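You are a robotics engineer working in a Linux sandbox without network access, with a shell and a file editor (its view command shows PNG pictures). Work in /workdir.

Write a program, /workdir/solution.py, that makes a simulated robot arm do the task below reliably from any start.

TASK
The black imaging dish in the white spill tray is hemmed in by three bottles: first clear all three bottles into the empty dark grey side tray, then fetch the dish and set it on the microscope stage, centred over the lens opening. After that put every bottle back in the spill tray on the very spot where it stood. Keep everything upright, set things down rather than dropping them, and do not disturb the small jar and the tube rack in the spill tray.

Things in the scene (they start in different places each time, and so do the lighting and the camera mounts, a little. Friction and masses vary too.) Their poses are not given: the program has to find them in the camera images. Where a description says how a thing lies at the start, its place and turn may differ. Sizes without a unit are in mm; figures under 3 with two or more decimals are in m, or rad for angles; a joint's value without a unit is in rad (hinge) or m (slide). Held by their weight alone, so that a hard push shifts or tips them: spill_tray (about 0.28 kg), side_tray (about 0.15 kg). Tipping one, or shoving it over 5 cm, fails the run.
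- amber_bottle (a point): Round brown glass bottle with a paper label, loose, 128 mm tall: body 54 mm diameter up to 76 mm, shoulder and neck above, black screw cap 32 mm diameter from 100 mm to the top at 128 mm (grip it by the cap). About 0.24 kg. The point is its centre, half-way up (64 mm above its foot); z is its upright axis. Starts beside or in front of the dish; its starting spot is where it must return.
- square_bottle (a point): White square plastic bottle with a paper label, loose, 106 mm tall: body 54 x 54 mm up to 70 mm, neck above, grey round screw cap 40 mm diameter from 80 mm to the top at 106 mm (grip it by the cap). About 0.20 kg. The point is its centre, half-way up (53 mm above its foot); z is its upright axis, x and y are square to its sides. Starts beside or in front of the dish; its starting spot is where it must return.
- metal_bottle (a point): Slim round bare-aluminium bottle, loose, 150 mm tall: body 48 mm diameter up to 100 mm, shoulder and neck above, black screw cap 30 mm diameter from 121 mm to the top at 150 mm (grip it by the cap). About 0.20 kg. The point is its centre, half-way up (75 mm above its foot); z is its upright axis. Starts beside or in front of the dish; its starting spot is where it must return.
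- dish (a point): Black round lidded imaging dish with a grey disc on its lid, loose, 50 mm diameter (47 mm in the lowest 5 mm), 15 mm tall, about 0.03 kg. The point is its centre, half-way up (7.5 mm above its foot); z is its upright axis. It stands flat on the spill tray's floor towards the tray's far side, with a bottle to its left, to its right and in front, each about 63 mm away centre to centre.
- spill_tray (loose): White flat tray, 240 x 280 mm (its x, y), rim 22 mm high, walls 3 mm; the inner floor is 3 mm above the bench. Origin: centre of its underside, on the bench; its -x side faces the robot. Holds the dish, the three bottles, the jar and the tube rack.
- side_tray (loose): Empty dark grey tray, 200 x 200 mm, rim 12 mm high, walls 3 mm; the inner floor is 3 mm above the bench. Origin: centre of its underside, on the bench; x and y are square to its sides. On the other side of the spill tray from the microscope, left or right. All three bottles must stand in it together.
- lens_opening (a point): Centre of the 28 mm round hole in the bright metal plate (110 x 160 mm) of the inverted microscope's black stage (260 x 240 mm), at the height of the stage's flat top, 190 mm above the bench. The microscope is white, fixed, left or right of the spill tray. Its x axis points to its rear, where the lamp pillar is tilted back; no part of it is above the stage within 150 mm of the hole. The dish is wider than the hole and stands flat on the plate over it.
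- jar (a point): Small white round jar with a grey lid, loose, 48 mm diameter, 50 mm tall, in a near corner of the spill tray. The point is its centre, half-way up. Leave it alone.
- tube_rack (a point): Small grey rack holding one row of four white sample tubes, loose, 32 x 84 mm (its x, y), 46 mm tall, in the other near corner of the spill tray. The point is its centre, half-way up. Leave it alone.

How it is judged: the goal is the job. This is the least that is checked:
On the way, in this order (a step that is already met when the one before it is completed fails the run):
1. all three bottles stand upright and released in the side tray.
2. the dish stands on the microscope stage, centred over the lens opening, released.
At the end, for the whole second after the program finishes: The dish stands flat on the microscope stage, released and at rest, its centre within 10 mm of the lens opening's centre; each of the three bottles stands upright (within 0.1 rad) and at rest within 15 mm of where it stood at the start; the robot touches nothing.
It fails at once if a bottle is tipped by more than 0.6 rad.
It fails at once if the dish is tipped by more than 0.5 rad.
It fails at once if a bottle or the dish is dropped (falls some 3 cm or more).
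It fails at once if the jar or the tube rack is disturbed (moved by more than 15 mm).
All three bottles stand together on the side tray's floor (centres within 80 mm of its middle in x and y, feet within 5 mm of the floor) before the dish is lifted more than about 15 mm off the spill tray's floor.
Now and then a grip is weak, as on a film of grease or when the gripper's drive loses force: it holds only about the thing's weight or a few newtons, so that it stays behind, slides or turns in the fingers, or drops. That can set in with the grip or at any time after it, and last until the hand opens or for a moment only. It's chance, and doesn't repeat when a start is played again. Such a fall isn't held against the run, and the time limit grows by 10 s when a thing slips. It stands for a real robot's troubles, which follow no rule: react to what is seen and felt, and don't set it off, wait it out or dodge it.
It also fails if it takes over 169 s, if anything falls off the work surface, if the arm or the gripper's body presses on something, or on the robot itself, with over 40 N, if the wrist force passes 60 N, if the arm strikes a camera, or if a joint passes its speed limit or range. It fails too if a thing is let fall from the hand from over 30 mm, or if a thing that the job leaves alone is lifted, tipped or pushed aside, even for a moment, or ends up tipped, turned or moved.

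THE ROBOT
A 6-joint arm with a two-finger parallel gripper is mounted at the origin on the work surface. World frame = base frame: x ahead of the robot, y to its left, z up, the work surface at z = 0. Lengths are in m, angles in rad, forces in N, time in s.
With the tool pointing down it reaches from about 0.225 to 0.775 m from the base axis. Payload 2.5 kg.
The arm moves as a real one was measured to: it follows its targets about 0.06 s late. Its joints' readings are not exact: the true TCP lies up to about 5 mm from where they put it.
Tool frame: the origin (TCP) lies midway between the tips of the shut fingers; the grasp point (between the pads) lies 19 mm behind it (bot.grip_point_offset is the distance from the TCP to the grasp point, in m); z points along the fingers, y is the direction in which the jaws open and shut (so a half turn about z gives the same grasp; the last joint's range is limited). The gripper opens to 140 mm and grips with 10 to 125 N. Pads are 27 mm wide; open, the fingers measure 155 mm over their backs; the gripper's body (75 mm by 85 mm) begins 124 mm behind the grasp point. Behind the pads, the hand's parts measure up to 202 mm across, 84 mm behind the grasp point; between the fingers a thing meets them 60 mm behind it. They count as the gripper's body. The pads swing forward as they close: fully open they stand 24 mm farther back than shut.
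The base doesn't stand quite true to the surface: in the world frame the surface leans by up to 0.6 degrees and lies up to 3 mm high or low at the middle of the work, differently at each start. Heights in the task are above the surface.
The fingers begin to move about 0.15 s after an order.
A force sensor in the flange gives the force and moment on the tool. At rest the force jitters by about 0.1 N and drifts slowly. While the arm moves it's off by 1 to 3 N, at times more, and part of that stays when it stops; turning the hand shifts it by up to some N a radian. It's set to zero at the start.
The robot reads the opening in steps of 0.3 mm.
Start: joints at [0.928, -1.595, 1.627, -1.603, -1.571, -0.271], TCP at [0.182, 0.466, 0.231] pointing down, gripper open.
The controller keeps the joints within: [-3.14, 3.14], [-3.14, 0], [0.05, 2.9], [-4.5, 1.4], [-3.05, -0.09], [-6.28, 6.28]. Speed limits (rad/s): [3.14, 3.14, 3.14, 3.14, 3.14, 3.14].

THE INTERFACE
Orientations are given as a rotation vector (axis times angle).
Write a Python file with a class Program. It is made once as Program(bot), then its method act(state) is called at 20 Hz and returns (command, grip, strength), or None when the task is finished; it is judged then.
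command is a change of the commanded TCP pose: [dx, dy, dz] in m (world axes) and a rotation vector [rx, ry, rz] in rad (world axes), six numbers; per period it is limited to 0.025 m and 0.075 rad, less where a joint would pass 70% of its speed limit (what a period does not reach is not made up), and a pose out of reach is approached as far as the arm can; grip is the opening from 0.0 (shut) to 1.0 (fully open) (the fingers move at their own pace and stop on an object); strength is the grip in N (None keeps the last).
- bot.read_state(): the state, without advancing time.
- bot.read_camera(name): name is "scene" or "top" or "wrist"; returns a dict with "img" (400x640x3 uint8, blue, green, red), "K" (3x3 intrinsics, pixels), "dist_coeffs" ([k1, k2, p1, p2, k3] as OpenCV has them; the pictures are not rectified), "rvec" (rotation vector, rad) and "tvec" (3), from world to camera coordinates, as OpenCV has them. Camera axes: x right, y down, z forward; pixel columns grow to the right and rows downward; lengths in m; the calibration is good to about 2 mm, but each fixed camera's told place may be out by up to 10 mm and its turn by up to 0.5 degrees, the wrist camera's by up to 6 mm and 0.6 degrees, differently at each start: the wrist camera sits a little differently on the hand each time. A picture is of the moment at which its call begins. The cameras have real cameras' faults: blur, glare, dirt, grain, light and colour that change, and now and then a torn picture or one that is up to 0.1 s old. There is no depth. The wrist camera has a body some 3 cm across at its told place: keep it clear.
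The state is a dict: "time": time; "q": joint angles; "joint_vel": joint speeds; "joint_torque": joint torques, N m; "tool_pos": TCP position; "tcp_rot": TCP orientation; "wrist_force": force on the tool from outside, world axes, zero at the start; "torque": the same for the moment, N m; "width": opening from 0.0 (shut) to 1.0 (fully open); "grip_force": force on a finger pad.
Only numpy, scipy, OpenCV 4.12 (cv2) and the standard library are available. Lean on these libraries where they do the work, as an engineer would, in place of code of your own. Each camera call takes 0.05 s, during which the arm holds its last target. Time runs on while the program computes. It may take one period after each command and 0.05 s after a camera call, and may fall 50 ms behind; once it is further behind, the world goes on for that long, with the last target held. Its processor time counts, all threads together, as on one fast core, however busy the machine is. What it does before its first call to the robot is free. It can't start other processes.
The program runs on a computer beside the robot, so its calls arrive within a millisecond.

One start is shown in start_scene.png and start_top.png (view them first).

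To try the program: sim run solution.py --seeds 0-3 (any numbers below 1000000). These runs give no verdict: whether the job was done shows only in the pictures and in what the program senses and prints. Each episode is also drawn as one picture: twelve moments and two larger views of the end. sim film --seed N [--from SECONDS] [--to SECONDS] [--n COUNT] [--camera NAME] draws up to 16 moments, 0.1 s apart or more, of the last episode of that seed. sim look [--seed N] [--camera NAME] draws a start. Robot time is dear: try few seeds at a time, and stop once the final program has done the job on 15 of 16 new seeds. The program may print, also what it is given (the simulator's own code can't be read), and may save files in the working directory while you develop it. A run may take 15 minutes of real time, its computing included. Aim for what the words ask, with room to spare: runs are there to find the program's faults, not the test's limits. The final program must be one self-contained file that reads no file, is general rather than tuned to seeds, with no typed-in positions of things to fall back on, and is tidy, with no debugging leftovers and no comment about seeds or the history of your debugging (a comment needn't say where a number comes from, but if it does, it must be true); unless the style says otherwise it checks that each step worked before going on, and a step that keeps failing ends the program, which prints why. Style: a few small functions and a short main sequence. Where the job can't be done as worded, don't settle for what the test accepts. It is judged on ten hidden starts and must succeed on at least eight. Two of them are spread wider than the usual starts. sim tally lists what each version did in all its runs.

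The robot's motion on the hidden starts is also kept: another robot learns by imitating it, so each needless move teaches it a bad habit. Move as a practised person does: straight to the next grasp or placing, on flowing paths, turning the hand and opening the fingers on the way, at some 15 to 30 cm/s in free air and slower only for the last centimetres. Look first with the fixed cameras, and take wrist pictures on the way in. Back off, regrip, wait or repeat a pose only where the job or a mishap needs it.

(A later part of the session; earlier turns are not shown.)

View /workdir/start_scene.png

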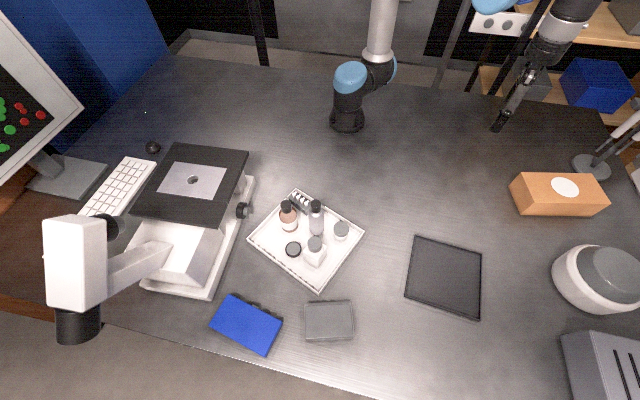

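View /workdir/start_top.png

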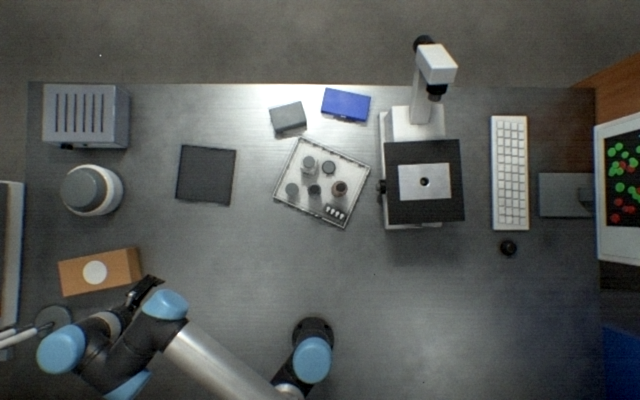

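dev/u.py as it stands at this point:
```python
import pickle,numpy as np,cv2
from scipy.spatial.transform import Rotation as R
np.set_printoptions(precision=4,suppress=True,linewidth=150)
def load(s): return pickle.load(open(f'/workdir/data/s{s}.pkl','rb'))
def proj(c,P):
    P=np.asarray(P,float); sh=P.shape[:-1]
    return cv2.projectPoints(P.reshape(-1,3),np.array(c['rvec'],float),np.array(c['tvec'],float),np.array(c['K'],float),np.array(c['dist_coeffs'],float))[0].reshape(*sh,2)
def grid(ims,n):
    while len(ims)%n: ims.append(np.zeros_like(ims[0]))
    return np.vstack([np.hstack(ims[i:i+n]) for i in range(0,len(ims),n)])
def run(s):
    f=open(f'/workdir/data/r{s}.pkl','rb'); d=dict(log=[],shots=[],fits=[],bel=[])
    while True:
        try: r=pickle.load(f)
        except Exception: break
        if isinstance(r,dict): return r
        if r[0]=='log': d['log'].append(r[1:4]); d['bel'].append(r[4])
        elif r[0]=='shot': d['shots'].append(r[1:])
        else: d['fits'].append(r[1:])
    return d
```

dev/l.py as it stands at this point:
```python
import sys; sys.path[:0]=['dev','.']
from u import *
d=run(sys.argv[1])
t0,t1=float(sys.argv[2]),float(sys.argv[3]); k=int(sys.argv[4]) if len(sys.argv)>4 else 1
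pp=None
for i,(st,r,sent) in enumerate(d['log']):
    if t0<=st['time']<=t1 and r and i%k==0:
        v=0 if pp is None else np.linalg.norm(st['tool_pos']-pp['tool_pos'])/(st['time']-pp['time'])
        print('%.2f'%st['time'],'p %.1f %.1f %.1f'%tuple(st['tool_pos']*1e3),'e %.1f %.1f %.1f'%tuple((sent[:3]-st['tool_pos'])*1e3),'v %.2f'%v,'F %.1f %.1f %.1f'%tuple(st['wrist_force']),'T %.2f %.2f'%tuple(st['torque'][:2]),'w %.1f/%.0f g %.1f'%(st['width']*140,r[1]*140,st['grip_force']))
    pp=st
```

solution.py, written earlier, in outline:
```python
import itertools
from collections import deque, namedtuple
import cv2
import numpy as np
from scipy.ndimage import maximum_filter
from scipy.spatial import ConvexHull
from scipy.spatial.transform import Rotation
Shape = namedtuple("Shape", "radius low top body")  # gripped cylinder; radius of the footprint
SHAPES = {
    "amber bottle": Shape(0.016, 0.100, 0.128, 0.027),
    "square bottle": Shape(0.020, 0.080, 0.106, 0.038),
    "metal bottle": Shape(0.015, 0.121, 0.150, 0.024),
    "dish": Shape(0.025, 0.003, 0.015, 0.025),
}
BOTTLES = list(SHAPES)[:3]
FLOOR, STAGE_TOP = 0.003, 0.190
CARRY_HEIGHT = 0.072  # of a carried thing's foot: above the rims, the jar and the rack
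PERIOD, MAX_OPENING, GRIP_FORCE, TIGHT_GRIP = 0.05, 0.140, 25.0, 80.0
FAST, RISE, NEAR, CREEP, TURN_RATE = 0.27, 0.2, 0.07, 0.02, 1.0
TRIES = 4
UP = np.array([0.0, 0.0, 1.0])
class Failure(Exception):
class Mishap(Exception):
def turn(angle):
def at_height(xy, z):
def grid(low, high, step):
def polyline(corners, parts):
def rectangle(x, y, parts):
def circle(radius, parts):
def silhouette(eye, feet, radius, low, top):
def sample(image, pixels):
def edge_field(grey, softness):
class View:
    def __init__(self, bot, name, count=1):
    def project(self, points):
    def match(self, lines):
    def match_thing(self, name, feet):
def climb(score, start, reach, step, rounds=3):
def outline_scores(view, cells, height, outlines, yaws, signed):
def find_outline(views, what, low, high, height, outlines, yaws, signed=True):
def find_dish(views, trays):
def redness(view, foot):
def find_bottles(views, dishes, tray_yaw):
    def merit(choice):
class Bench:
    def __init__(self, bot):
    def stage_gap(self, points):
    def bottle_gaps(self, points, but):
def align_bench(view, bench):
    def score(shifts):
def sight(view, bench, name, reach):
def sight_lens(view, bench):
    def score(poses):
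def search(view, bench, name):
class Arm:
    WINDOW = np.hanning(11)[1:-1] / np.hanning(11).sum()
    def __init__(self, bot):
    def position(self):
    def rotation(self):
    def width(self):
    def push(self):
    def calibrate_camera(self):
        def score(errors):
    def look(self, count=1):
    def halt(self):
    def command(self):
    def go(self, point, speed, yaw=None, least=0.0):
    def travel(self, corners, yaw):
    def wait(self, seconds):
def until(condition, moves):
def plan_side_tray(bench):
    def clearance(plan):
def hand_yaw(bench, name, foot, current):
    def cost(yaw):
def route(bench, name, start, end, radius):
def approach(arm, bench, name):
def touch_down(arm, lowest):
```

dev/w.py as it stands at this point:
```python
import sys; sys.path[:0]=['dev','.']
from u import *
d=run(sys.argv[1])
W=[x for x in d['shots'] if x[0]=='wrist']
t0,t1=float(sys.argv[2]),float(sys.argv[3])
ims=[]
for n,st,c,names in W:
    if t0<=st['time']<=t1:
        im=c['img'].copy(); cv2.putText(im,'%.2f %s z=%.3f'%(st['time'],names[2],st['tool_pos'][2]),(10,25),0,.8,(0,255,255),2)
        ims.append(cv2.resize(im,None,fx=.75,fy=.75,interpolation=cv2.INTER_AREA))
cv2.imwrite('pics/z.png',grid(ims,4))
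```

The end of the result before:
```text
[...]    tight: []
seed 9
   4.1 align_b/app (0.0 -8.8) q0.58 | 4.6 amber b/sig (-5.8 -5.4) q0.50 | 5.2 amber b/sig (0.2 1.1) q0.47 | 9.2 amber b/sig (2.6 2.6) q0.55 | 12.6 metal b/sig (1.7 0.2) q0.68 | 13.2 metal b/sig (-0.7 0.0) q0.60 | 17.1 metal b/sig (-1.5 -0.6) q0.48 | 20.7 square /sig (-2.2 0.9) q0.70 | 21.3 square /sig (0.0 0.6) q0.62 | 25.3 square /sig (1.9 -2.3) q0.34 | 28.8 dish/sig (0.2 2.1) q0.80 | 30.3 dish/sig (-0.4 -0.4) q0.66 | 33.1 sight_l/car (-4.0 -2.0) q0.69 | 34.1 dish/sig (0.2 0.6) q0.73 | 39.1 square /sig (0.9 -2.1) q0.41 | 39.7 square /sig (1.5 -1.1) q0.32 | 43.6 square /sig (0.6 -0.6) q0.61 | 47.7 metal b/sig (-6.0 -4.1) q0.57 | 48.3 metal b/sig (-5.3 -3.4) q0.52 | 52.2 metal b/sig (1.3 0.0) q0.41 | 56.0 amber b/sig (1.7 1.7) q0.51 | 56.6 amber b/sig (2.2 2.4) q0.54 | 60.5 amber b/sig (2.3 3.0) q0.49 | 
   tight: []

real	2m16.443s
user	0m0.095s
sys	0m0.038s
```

```bash
cd /workdir; cat > dev/crop.py <<'E'
import sys; sys.path[:0]=['dev','.']
from u import *
ims=[]
for s in sys.argv[1:]:
    d=run(s)
    W=[x for x in d['shots'] if x[0]=='wrist' and ((x[3][2]=='approach' and x[1]['tool_pos'][2]<.14 and np.abs(x[1]['joint_vel']).max()<.13) or (x[3][2]=='release' and x[1]['width']<.7))]
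    for n,st,c,names in W[:14]:
        im=cv2.resize(cv2.normalize(c['img'][165:285,230:340],None,0,255,cv2.NORM_MINMAX),None,fx=2.4,fy=2.4,interpolation=cv2.INTER_CUBIC)
        cv2.putText(im,'%s %.1f'%(s,st['time']),(5,15),0,.5,(0,255,255),1); ims.append(im)
cv2.imwrite('pics/z.png',grid(ims,7))
E
python3 dev/crop.py 6 8 9;  python3 dev/l.py 7 27.8 32 2
```

View /workdir/pics/z.png

```text
27.89 p 511.2 -16.5 6.4 e -0.0 0.0 -0.0 v 0.00 F -0.9 -0.2 0.2 T -0.02 0.01 w 70.1/0 g 0.0
27.99 p 511.3 -16.5 6.5 e -0.1 0.1 -0.1 v 0.00 F 0.3 -0.7 5.4 T -0.09 0.14 w 48.2/0 g 24.7
28.09 p 511.4 -16.6 6.7 e -0.2 0.1 0.7 v 0.00 F -1.1 0.3 3.1 T 0.01 0.22 w 48.2/0 g 24.5
28.19 p 511.1 -16.5 7.5 e 0.1 -0.0 5.9 v 0.01 F -1.4 0.1 -0.9 T -0.01 0.04 w 47.9/0 g 24.9
28.29 p 510.9 -16.4 12.9 e 0.3 -0.1 13.6 v 0.07 F 0.3 2.5 -1.3 T 0.01 0.04 w 49.0/0 g 9.1
28.39 p 510.9 -16.4 25.5 e 0.2 -0.2 19.1 v 0.14 F -0.5 0.9 -1.2 T -0.02 0.03 w 49.3/0 g 8.5
28.49 p 511.0 -16.7 43.3 e -0.9 -2.8 20.3 v 0.19 F -0.6 1.8 0.1 T 0.07 0.01 w 49.3/0 g 8.4
28.59 p 510.1 -19.5 62.4 e -3.3 -9.4 20.0 v 0.20 F -0.6 4.2 -2.7 T 0.12 -0.03 w 49.3/0 g 8.4
28.69 p 507.1 -28.4 81.2 e -5.7 -16.4 19.8 v 0.22 F -1.2 0.4 -1.4 T 0.15 -0.02 w 49.3/0 g 8.4
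28.79 p 501.7 -43.8 99.8 e -6.9 -19.7 19.7 v 0.26 F 0.3 1.8 0.1 T 0.07 0.02 w 49.3/0 g 8.4
28.89 p 495.3 -62.3 118.4 e -7.0 -20.0 19.6 v 0.27 F -1.5 1.3 -0.1 T 0.02 0.04 w 49.3/0 g 8.4
28.99 p 488.8 -81.1 136.9 e -7.0 -19.9 19.6 v 0.27 F -2.7 -1.1 -0.2 T -0.00 0.06 w 49.3/0 g 8.4
29.09 p 482.2 -99.9 155.4 e -7.0 -19.9 19.6 v 0.27 F -0.2 1.8 1.7 T 0.01 0.03 w 49.3/0 g 8.4
29.19 p 475.7 -118.7 173.9 e -7.0 -20.0 19.5 v 0.27 F -2.0 2.0 -0.6 T 0.02 0.05 w 49.3/0 g 8.4
29.29 p 469.1 -137.6 192.2 e -7.4 -20.9 17.1 v 0.27 F -0.2 1.4 0.0 T 0.02 0.03 w 49.3/0 g 8.4
29.39 p 462.3 -157.4 208.3 e -8.3 -23.2 11.2 v 0.26 F 0.5 0.3 1.5 T 0.04 0.03 w 49.3/0 g 8.4
29.49 p 454.8 -179.4 219.0 e -9.2 -25.6 4.9 v 0.26 F -0.1 2.6 2.8 T 0.09 0.04 w 49.3/0 g 8.4
29.59 p 446.3 -203.5 223.8 e -9.5 -26.8 2.1 v 0.26 F -1.1 -0.2 0.1 T 0.02 0.03 w 49.3/0 g 8.4
29.69 p 437.4 -228.8 225.9 e -9.5 -27.0 1.9 v 0.27 F -0.4 1.3 -0.2 T 0.02 0.05 w 49.3/0 g 8.4
29.79 p 428.5 -254.2 227.7 e -9.5 -27.0 2.0 v 0.27 F -1.0 1.5 -1.1 T 0.01 0.04 w 49.3/0 g 8.4
29.89 p 419.6 -279.6 229.6 e -9.5 -27.0 2.0 v 0.27 F -0.0 0.4 -2.1 T 0.01 0.03 w 49.3/0 g 8.4
29.99 p 410.8 -305.0 231.5 e -9.4 -26.7 1.9 v 0.27 F -0.8 1.3 0.4 T 0.02 0.05 w 49.3/0 g 8.4
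30.09 p 402.1 -330.1 233.2 e -8.1 -23.1 0.8 v 0.26 F -1.8 1.9 -0.5 T -0.05 0.09 w 49.3/0 g 8.4
30.19 p 394.5 -351.9 233.9 e -5.0 -14.1 -2.1 v 0.21 F 0.1 -0.4 0.0 T -0.18 0.11 w 49.3/0 g 8.4
30.29 p 389.8 -365.3 231.8 e -1.6 -4.6 -5.0 v 0.12 F -1.8 -1.7 1.8 T -0.22 0.13 w 49.3/0 g 8.4
30.39 p 388.1 -369.9 227.0 e -0.1 -0.3 -6.4 v 0.06 F -0.8 -0.1 -0.4 T -0.09 0.06 w 49.3/0 g 8.4
30.54 p 388.0 -370.3 221.0 e -0.4 0.5 -6.5 v 0.04 F -0.3 1.1 -0.0 T 0.01 0.02 w 49.3/0 g 8.4
30.64 p 387.5 -369.8 214.8 e -1.4 1.3 -6.4 v 0.06 F -0.4 1.4 -0.0 T -0.00 0.03 w 49.3/0 g 8.4
30.74 p 386.2 -368.5 208.7 e -2.1 1.8 -5.7 v 0.06 F -1.4 1.2 0.7 T 0.02 0.05 w 49.3/0 g 8.4
30.84 p 384.1 -366.8 203.2 e -1.6 1.4 -4.3 v 0.06 F -0.1 -0.6 0.1 T -0.00 0.03 w 49.3/0 g 8.4
30.94 p 382.6 -365.5 199.1 e -0.5 0.4 -2.8 v 0.04 F -0.9 0.7 -0.8 T 0.02 0.06 w 49.3/0 g 8.4
31.04 p 382.1 -365.1 196.5 e -0.1 0.0 -2.2 v 0.02 F -0.4 0.8 -0.4 T 0.01 0.05 w 49.3/0 g 8.4
31.14 p 382.0 -365.0 194.3 e 0.0 -0.0 -2.1 v 0.02 F -0.1 0.5 0.3 T -0.00 0.03 w 49.3/0 g 8.4
31.24 p 382.0 -365.0 192.3 e 0.0 -0.0 -2.1 v 0.02 F -1.0 0.5 0.0 T -0.00 0.04 w 49.3/0 g 8.4
31.34 p 382.0 -365.0 190.3 e 0.0 -0.0 -2.1 v 0.02 F -0.9 0.7 0.4 T 0.01 0.05 w 49.3/0 g 8.4
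31.44 p 382.1 -365.1 188.4 e -0.0 0.0 -2.2 v 0.02 F -0.6 0.8 1.2 T 0.01 0.06 w 49.3/0 g 8.5
31.54 p 382.3 -365.5 188.6 e 0.0 -0.0 -0.1 v 0.00 F -4.6 5.9 19.3 T 1.78 1.46 w 44.9/80 g 80.1
31.64 p 382.4 -365.6 188.9 e -0.0 0.1 -0.3 v 0.00 F -1.4 1.5 3.8 T 0.29 0.23 w 44.9/80 g 79.2
31.74 p 382.3 -365.5 188.6 e 0.0 0.0 1.0 v 0.00 F -1.4 0.7 0.2 T 0.00 0.05 w 67.4/80 g 0.0
31.89 p 382.3 -365.4 189.6 e 0.1 -0.1 6.2 v 0.02 F -1.2 0.8 -1.2 T 0.00 0.06 w 80.0/80 g 0.0
31.99 p 382.2 -365.3 195.4 e 0.1 -0.2 14.3 v 0.07 F -1.7 0.9 -1.5 T 0.01 0.06 w 80.0/80 g 0.0
```

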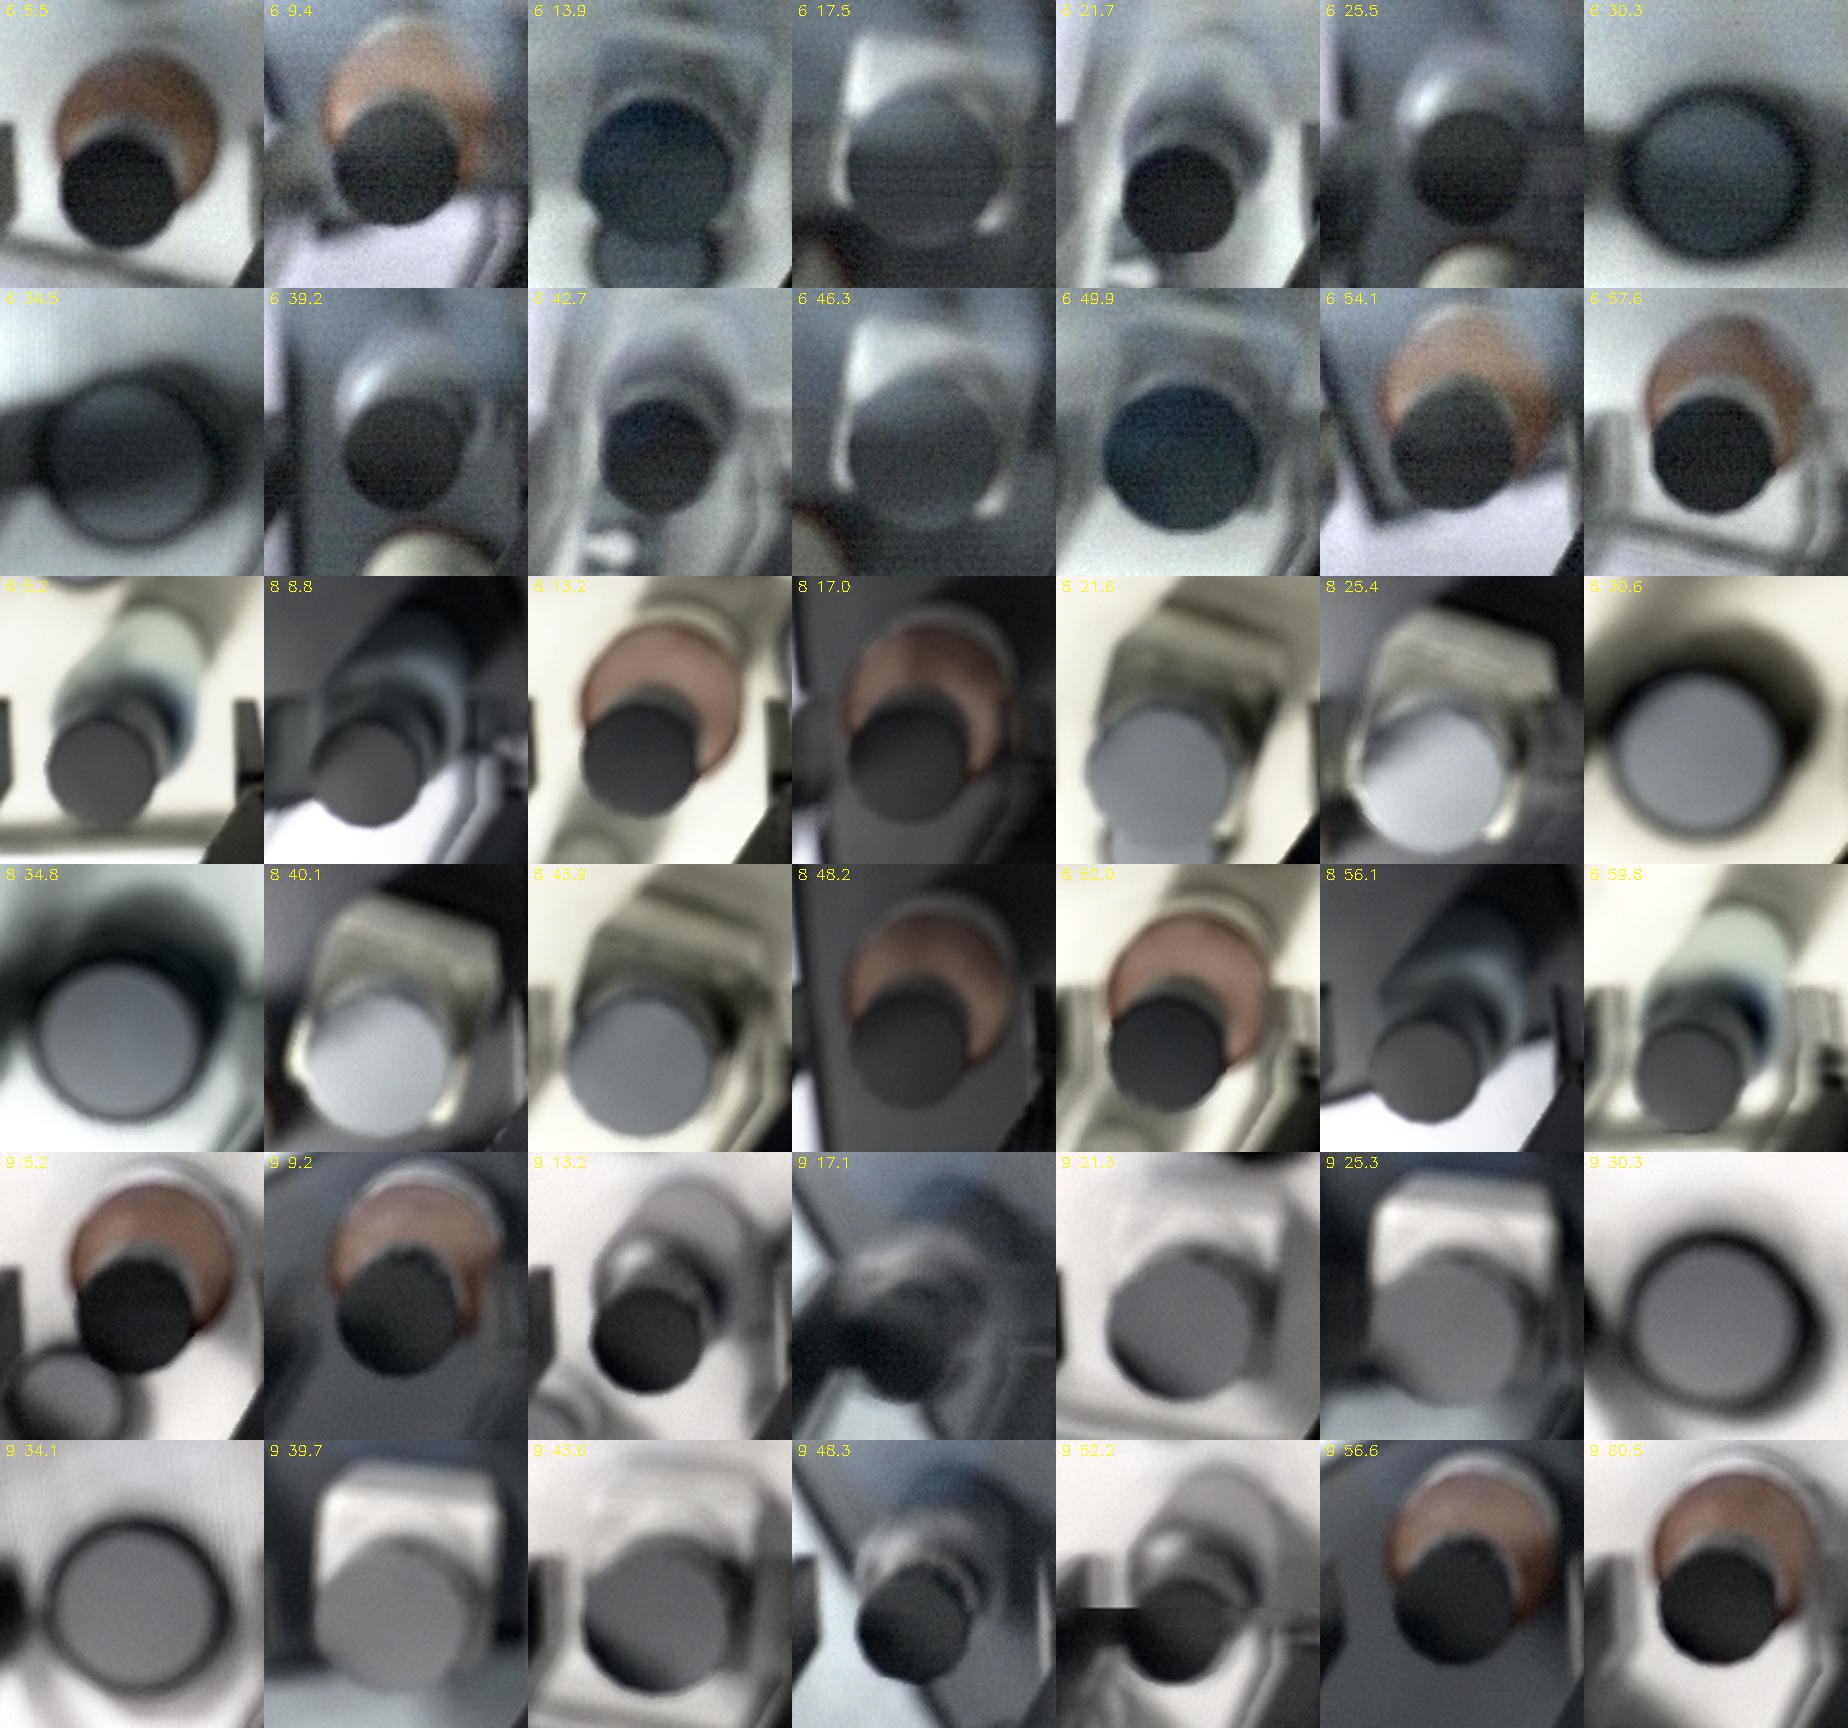

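```bash
cd /workdir; cat > dev/ds.py <<'E'
import sys; sys.path[:0]=['dev','.']
from u import *
import solution as S
class B2:
    def read_camera(s,n): return s.c
def view(c,st,err):
    b=B2(); b.c=c; v=S.View(b,'wrist'); v.eye=v.eye+R.from_rotvec(st['tcp_rot']).as_matrix()@err; return v
def dataset(seeds):
    """(seed,name,epoch,label,kind,view,state)"""
    out=[]
    for s in seeds:
        d=run(s); err=[f[4] for f in d['fits'] if f[1]=='calibrate_camera'][0]
        T=np.array([l[0]['time'] for l in d['log']])
        # grips
        ev=[];on=False
        for i,(st,r,_) in enumerate(d['log']):
            g=st['grip_force']>3
            if g and not on: t0=i
            if on and not g: ev.append((t0,i))
            on=g
        spans={n:[] for n in S.SHAPES}
        last={n:(0,None) for n in S.SHAPES}
        for a,b in ev:
            st=d['log'][a][0]; bel=d['bel'][a]
            n=min(S.SHAPES,key=lambda n:np.linalg.norm((bel[n]-st['tool_pos'])[:2]))
            spans[n].append((last[n][0],T[a]-.3,S.at_height(st['tool_pos'] if last[n][1] is None else last[n][1],bel[n][2])))
            last[n]=(T[b],d['log'][b][0]['tool_pos'].copy()); zb=d['bel'][b][n][2]; last[n][1][2]=zb
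        for n in S.SHAPES:
            if last[n][1] is not None: spans[n].append((last[n][0],999,last[n][1]))
        for cam,st,c,names in d['shots']:
            if cam!='wrist' or st['time']<1: continue
            v=view(c,st,err)
            for n in S.SHAPES:
                for e,(a,b,p) in enumerate(spans[n]):
                    if a<=st['time']<=b:
                        u,w=v.project(p+S.UP*S.SHAPES[n].top)
                        near=np.linalg.norm((p-st['tool_pos'])[:2])<.025
                        wide=st['width']>.95
                        if near and not wide: out.append((s,n,e,p,names[2],v,st))
                        elif wide and 40<u<600 and 30<w<205: out.append((s,n,e,p,'wide',v,st))
    return out
E
cat > dev/t7.py <<'E'
from ds import *
import collections,itertools
D=dataset([6,7,8,9]); print(len(D),collections.Counter(x[4] for x in D))
def prep(v,sig,soft,colour):
    im=cv2.GaussianBlur(np.float32(v.image),(0,0),sig); g=cv2.cvtColor(im,cv2.COLOR_BGR2GRAY)
    ch=[g]+([(im[...,2]-im[...,0])*colour] if colour else [])
    z=[cv2.Sobel(c,5,1,0)+1j*cv2.Sobel(c,5,0,1) for c in ch]
    z2=sum(a*a for a in z); e=sum(abs(a)**2 for a in z)
    sc=(8*soft*(cv2.blur(g,(7,7))+25))**2
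    v.dbl=np.ascontiguousarray((z2/np.sqrt((e+1e-6)*(e+sc))).astype(np.complex64))[...,None].view(np.float32)
def um(v,lines,sel):
    px=v.project(lines); al=np.diff(px,axis=-2); e=S.sample(v.dbl,px[...,:-1,:]+al/2)
    l2=(al**2).sum(-1)+1e-6
    c=-(e[...,0]*(al[...,0]**2-al[...,1]**2)+e[...,1]*2*al[...,0]*al[...,1])/l2
    m=np.hypot(e[...,0],e[...,1])+1e-6
    f=m*((1+c/m)/2)**sel
    l=np.sqrt(l2); return (f*l).sum(-1)/l.sum(-1)
def mk(dr,w,wb,sel):
    def f(v,n,feet):
        r,lo,top,body=S.SHAPES[n]
        if n=='dish': return v.match_thing(n,feet)
        s=um(v,feet[...,None,:]+S.at_height(S.circle(r-dr,28),top),sel)
        if w: s=s+w*v.match(S.silhouette(v.eye,feet,r,lo,top))
        if wb and n!='square bottle':
            s=s+wb*um(v,feet[...,None,:]+S.at_height(S.circle(body-.001,20),.078 if n[0]=='a' else .102),sel)
        return s/(1+w+wb*(n!='square bottle'))
    return f
def ev(f,tag):
    G=collections.defaultdict(list)
    for s,n,e,p,k,v,st in D:
        if n=='dish': continue
        b,q=S.climb(lambda x:f(v,n,x),p,(.015,.015,0),[.0015]*3)
        G[s,n,e].append((b,q,k))
    dev=collections.defaultdict(list);Q=[]
    for (s,n,e),L in G.items():
        m=np.median([b for b,_,_ in L],0)
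        for b,q,k in L: dev[n].append(np.linalg.norm(b-m)*1e3); Q.append(q)
    print(tag,*['%s med %.1f p90 %.1f >4:%d/%d |'%(n[:3],np.median(x),np.percentile(x,90),(np.array(x)>4).sum(),len(x)) for n,x in dev.items()],'q5 %.2f q50 %.2f'%tuple(np.percentile(Q,[5,50])))
if __name__=='__main__':
  ev(lambda v,n,x:v.match_thing(n,x),'old')
  for sig,soft,col in ((1,.03,0),(1,.015,0),(1,.06,0),(1,.03,.5)):
    for v in {id(x[5]):x[5] for x in D}.values(): prep(v,sig,soft,col)
    for a in ((.0005,0,0,4),(.0005,.5,0,4),(.0005,.5,.5,4),(.0005,.3,0,10),(0,.3,0,10),(.0012,.3,0,10)):
        ev(mk(*a),(sig,soft,col,a))
E
python3 dev/t7.py
```

```text
133 Counter({'approach': 56, 'wide': 49, 'release': 28})
old squ med 1.5 p90 3.7 >4:4/37 | met med 1.4 p90 5.0 >4:9/39 | amb med 0.6 p90 2.7 >4:3/39 | q5 0.38 q50 0.63
(1, 0.03, 0, (0.0005, 0, 0, 4)) squ med 0.6 p90 2.2 >4:2/37 | met med 0.7 p90 1.7 >4:0/39 | amb med 0.8 p90 2.6 >4:3/39 | q5 0.47 q50 0.70
(1, 0.03, 0, (0.0005, 0.5, 0, 4)) squ med 1.4 p90 2.6 >4:1/37 | met med 0.7 p90 1.6 >4:0/39 | amb med 0.7 p90 1.6 >4:1/39 | q5 0.40 q50 0.68
(1, 0.03, 0, (0.0005, 0.5, 0.5, 4)) squ med 1.4 p90 2.6 >4:1/37 | met med 0.5 p90 1.9 >4:0/39 | amb med 0.8 p90 1.8 >4:1/39 | q5 0.38 q50 0.62
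(1, 0.03, 0, (0.0005, 0.3, 0, 10)) squ med 1.4 p90 2.6 >4:1/37 | met med 0.7 p90 1.8 >4:2/39 | amb med 0.8 p90 1.8 >4:1/39 | q5 0.36 q50 0.62
(1, 0.03, 0, (0, 0.3, 0, 10)) squ med 1.2 p90 2.6 >4:3/37 | met med 0.7 p90 4.1 >4:4/39 | amb med 0.5 p90 1.8 >4:2/39 | q5 0.33 q50 0.60
(1, 0.03, 0, (0.0012, 0.3, 0, 10)) squ med 1.0 p90 2.4 >4:1/37 | met med 0.4 p90 1.5 >4:0/39 | amb med 0.7 p90 1.8 >4:1/39 | q5 0.36 q50 0.61
(1, 0.015, 0, (0.0005, 0, 0, 4)) squ med 1.0 p90 2.9 >4:2/37 | met med 0.6 p90 1.8 >4:0/39 | amb med 0.8 p90 2.7 >4:1/39 | q5 0.57 q50 0.77
(1, 0.015, 0, (0.0005, 0.5, 0, 4)) squ med 1.2 p90 3.1 >4:2/37 | met med 0.8 p90 2.0 >4:0/39 | amb med 0.7 p90 1.6 >4:1/39 | q5 0.46 q50 0.72
(1, 0.015, 0, (0.0005, 0.5, 0.5, 4)) squ med 1.2 p90 3.1 >4:2/37 | met med 0.6 p90 2.0 >4:0/39 | amb med 1.0 p90 1.9 >4:1/39 | q5 0.44 q50 0.66
(1, 0.015, 0, (0.0005, 0.3, 0, 10)) squ med 1.0 p90 3.2 >4:2/37 | met med 0.7 p90 1.7 >4:0/39 | amb med 0.8 p90 1.9 >4:1/39 | q5 0.41 q50 0.66
(1, 0.015, 0, (0, 0.3, 0, 10)) squ med 1.5 p90 3.1 >4:1/37 | met med 0.7 p90 3.9 >4:4/39 | amb med 0.7 p90 1.7 >4:1/39 | q5 0.39 q50 0.64
(1, 0.015, 0, (0.0012, 0.3, 0, 10)) squ med 0.9 p90 2.4 >4:1/37 | met med 0.7 p90 1.7 >4:1/39 | amb med 0.8 p90 1.8 >4:1/39 | q5 0.42 q50 0.65
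(1, 0.06, 0, (0.0005, 0, 0, 4)) squ med 0.9 p90 2.2 >4:1/37 | met med 0.6 p90 1.3 >4:0/39 | amb med 0.6 p90 2.4 >4:2/39 | q5 0.33 q50 0.56
(1, 0.06, 0, (0.0005, 0.5, 0, 4)) squ med 1.1 p90 2.3 >4:1/37 | met med 0.5 p90 1.5 >4:0/39 | amb med 0.7 p90 1.5 >4:1/39 | q5 0.31 q50 0.59
(1, 0.06, 0, (0.0005, 0.5, 0.5, 4)) squ med 1.1 p90 2.3 >4:1/37 | met med 0.4 p90 1.5 >4:0/39 | amb med 0.7 p90 1.5 >4:1/39 | q5 0.29 q50 0.53
(1, 0.06, 0, (0.0005, 0.3, 0, 10)) squ med 1.2 p90 2.1 >4:1/37 | met med 0.6 p90 1.6 >4:2/39 | amb med 0.7 p90 1.8 >4:1/39 | q5 0.28 q50 0.53
(1, 0.06, 0, (0, 0.3, 0, 10)) squ med 0.9 p90 2.4 >4:2/37 | met med 0.6 p90 4.1 >4:4/39 | amb med 0.6 p90 1.5 >4:1/39 | q5 0.26 q50 0.51
(1, 0.06, 0, (0.0012, 0.3, 0, 10)) squ med 0.8 p90 2.0 >4:1/37 | met med 0.4 p90 1.4 >4:0/39 | amb med 0.7 p90 1.7 >4:1/39 | q5 0.27 q50 0.51
(1, 0.03, 0.5, (0.0005, 0, 0, 4)) squ med 0.6 p90 2.3 >4:2/37 | met med 0.7 p90 1.7 >4:0/39 | amb med 0.8 p90 2.6 >4:1/39 | q5 0.48 q50 0.70
(1, 0.03, 0.5, (0.0005, 0.5, 0, 4)) squ med 1.4 p90 2.6 >4:1/37 | met med 0.7 p90 1.7 >4:0/39 | amb med 0.7 p90 1.8 >4:1/39 | q5 0.40 q50 0.68
(1, 0.03, 0.5, (0.0005, 0.5, 0.5, 4)) squ med 1.4 p90 2.6 >4:1/37 | met med 0.5 p90 1.9 >4:0/39 | amb med 0.9 p90 1.8 >4:1/39 | q5 0.38 q50 0.62
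(1, 0.03, 0.5, (0.0005, 0.3, 0, 10)) squ med 1.4 p90 2.6 >4:1/37 | met med 0.7 p90 1.8 >4:2/39 | amb med 0.8 p90 1.8 >4:1/39 | q5 0.36 q50 0.62
(1, 0.03, 0.5, (0, 0.3, 0, 10)) squ med 1.2 p90 2.6 >4:2/37 | met med 0.7 p90 4.1 >4:4/39 | amb med 0.5 p90 1.6 >4:1/39 | q5 0.33 q50 0.61
(1, 0.03, 0.5, (0.0012, 0.3, 0, 10)) squ med 1.0 p90 2.4 >4:1/37 | met med 0.4 p90 1.5 >4:1/39 | amb med 0.7 p90 1.7 >4:1/39 | q5 0.36 q50 0.61
```

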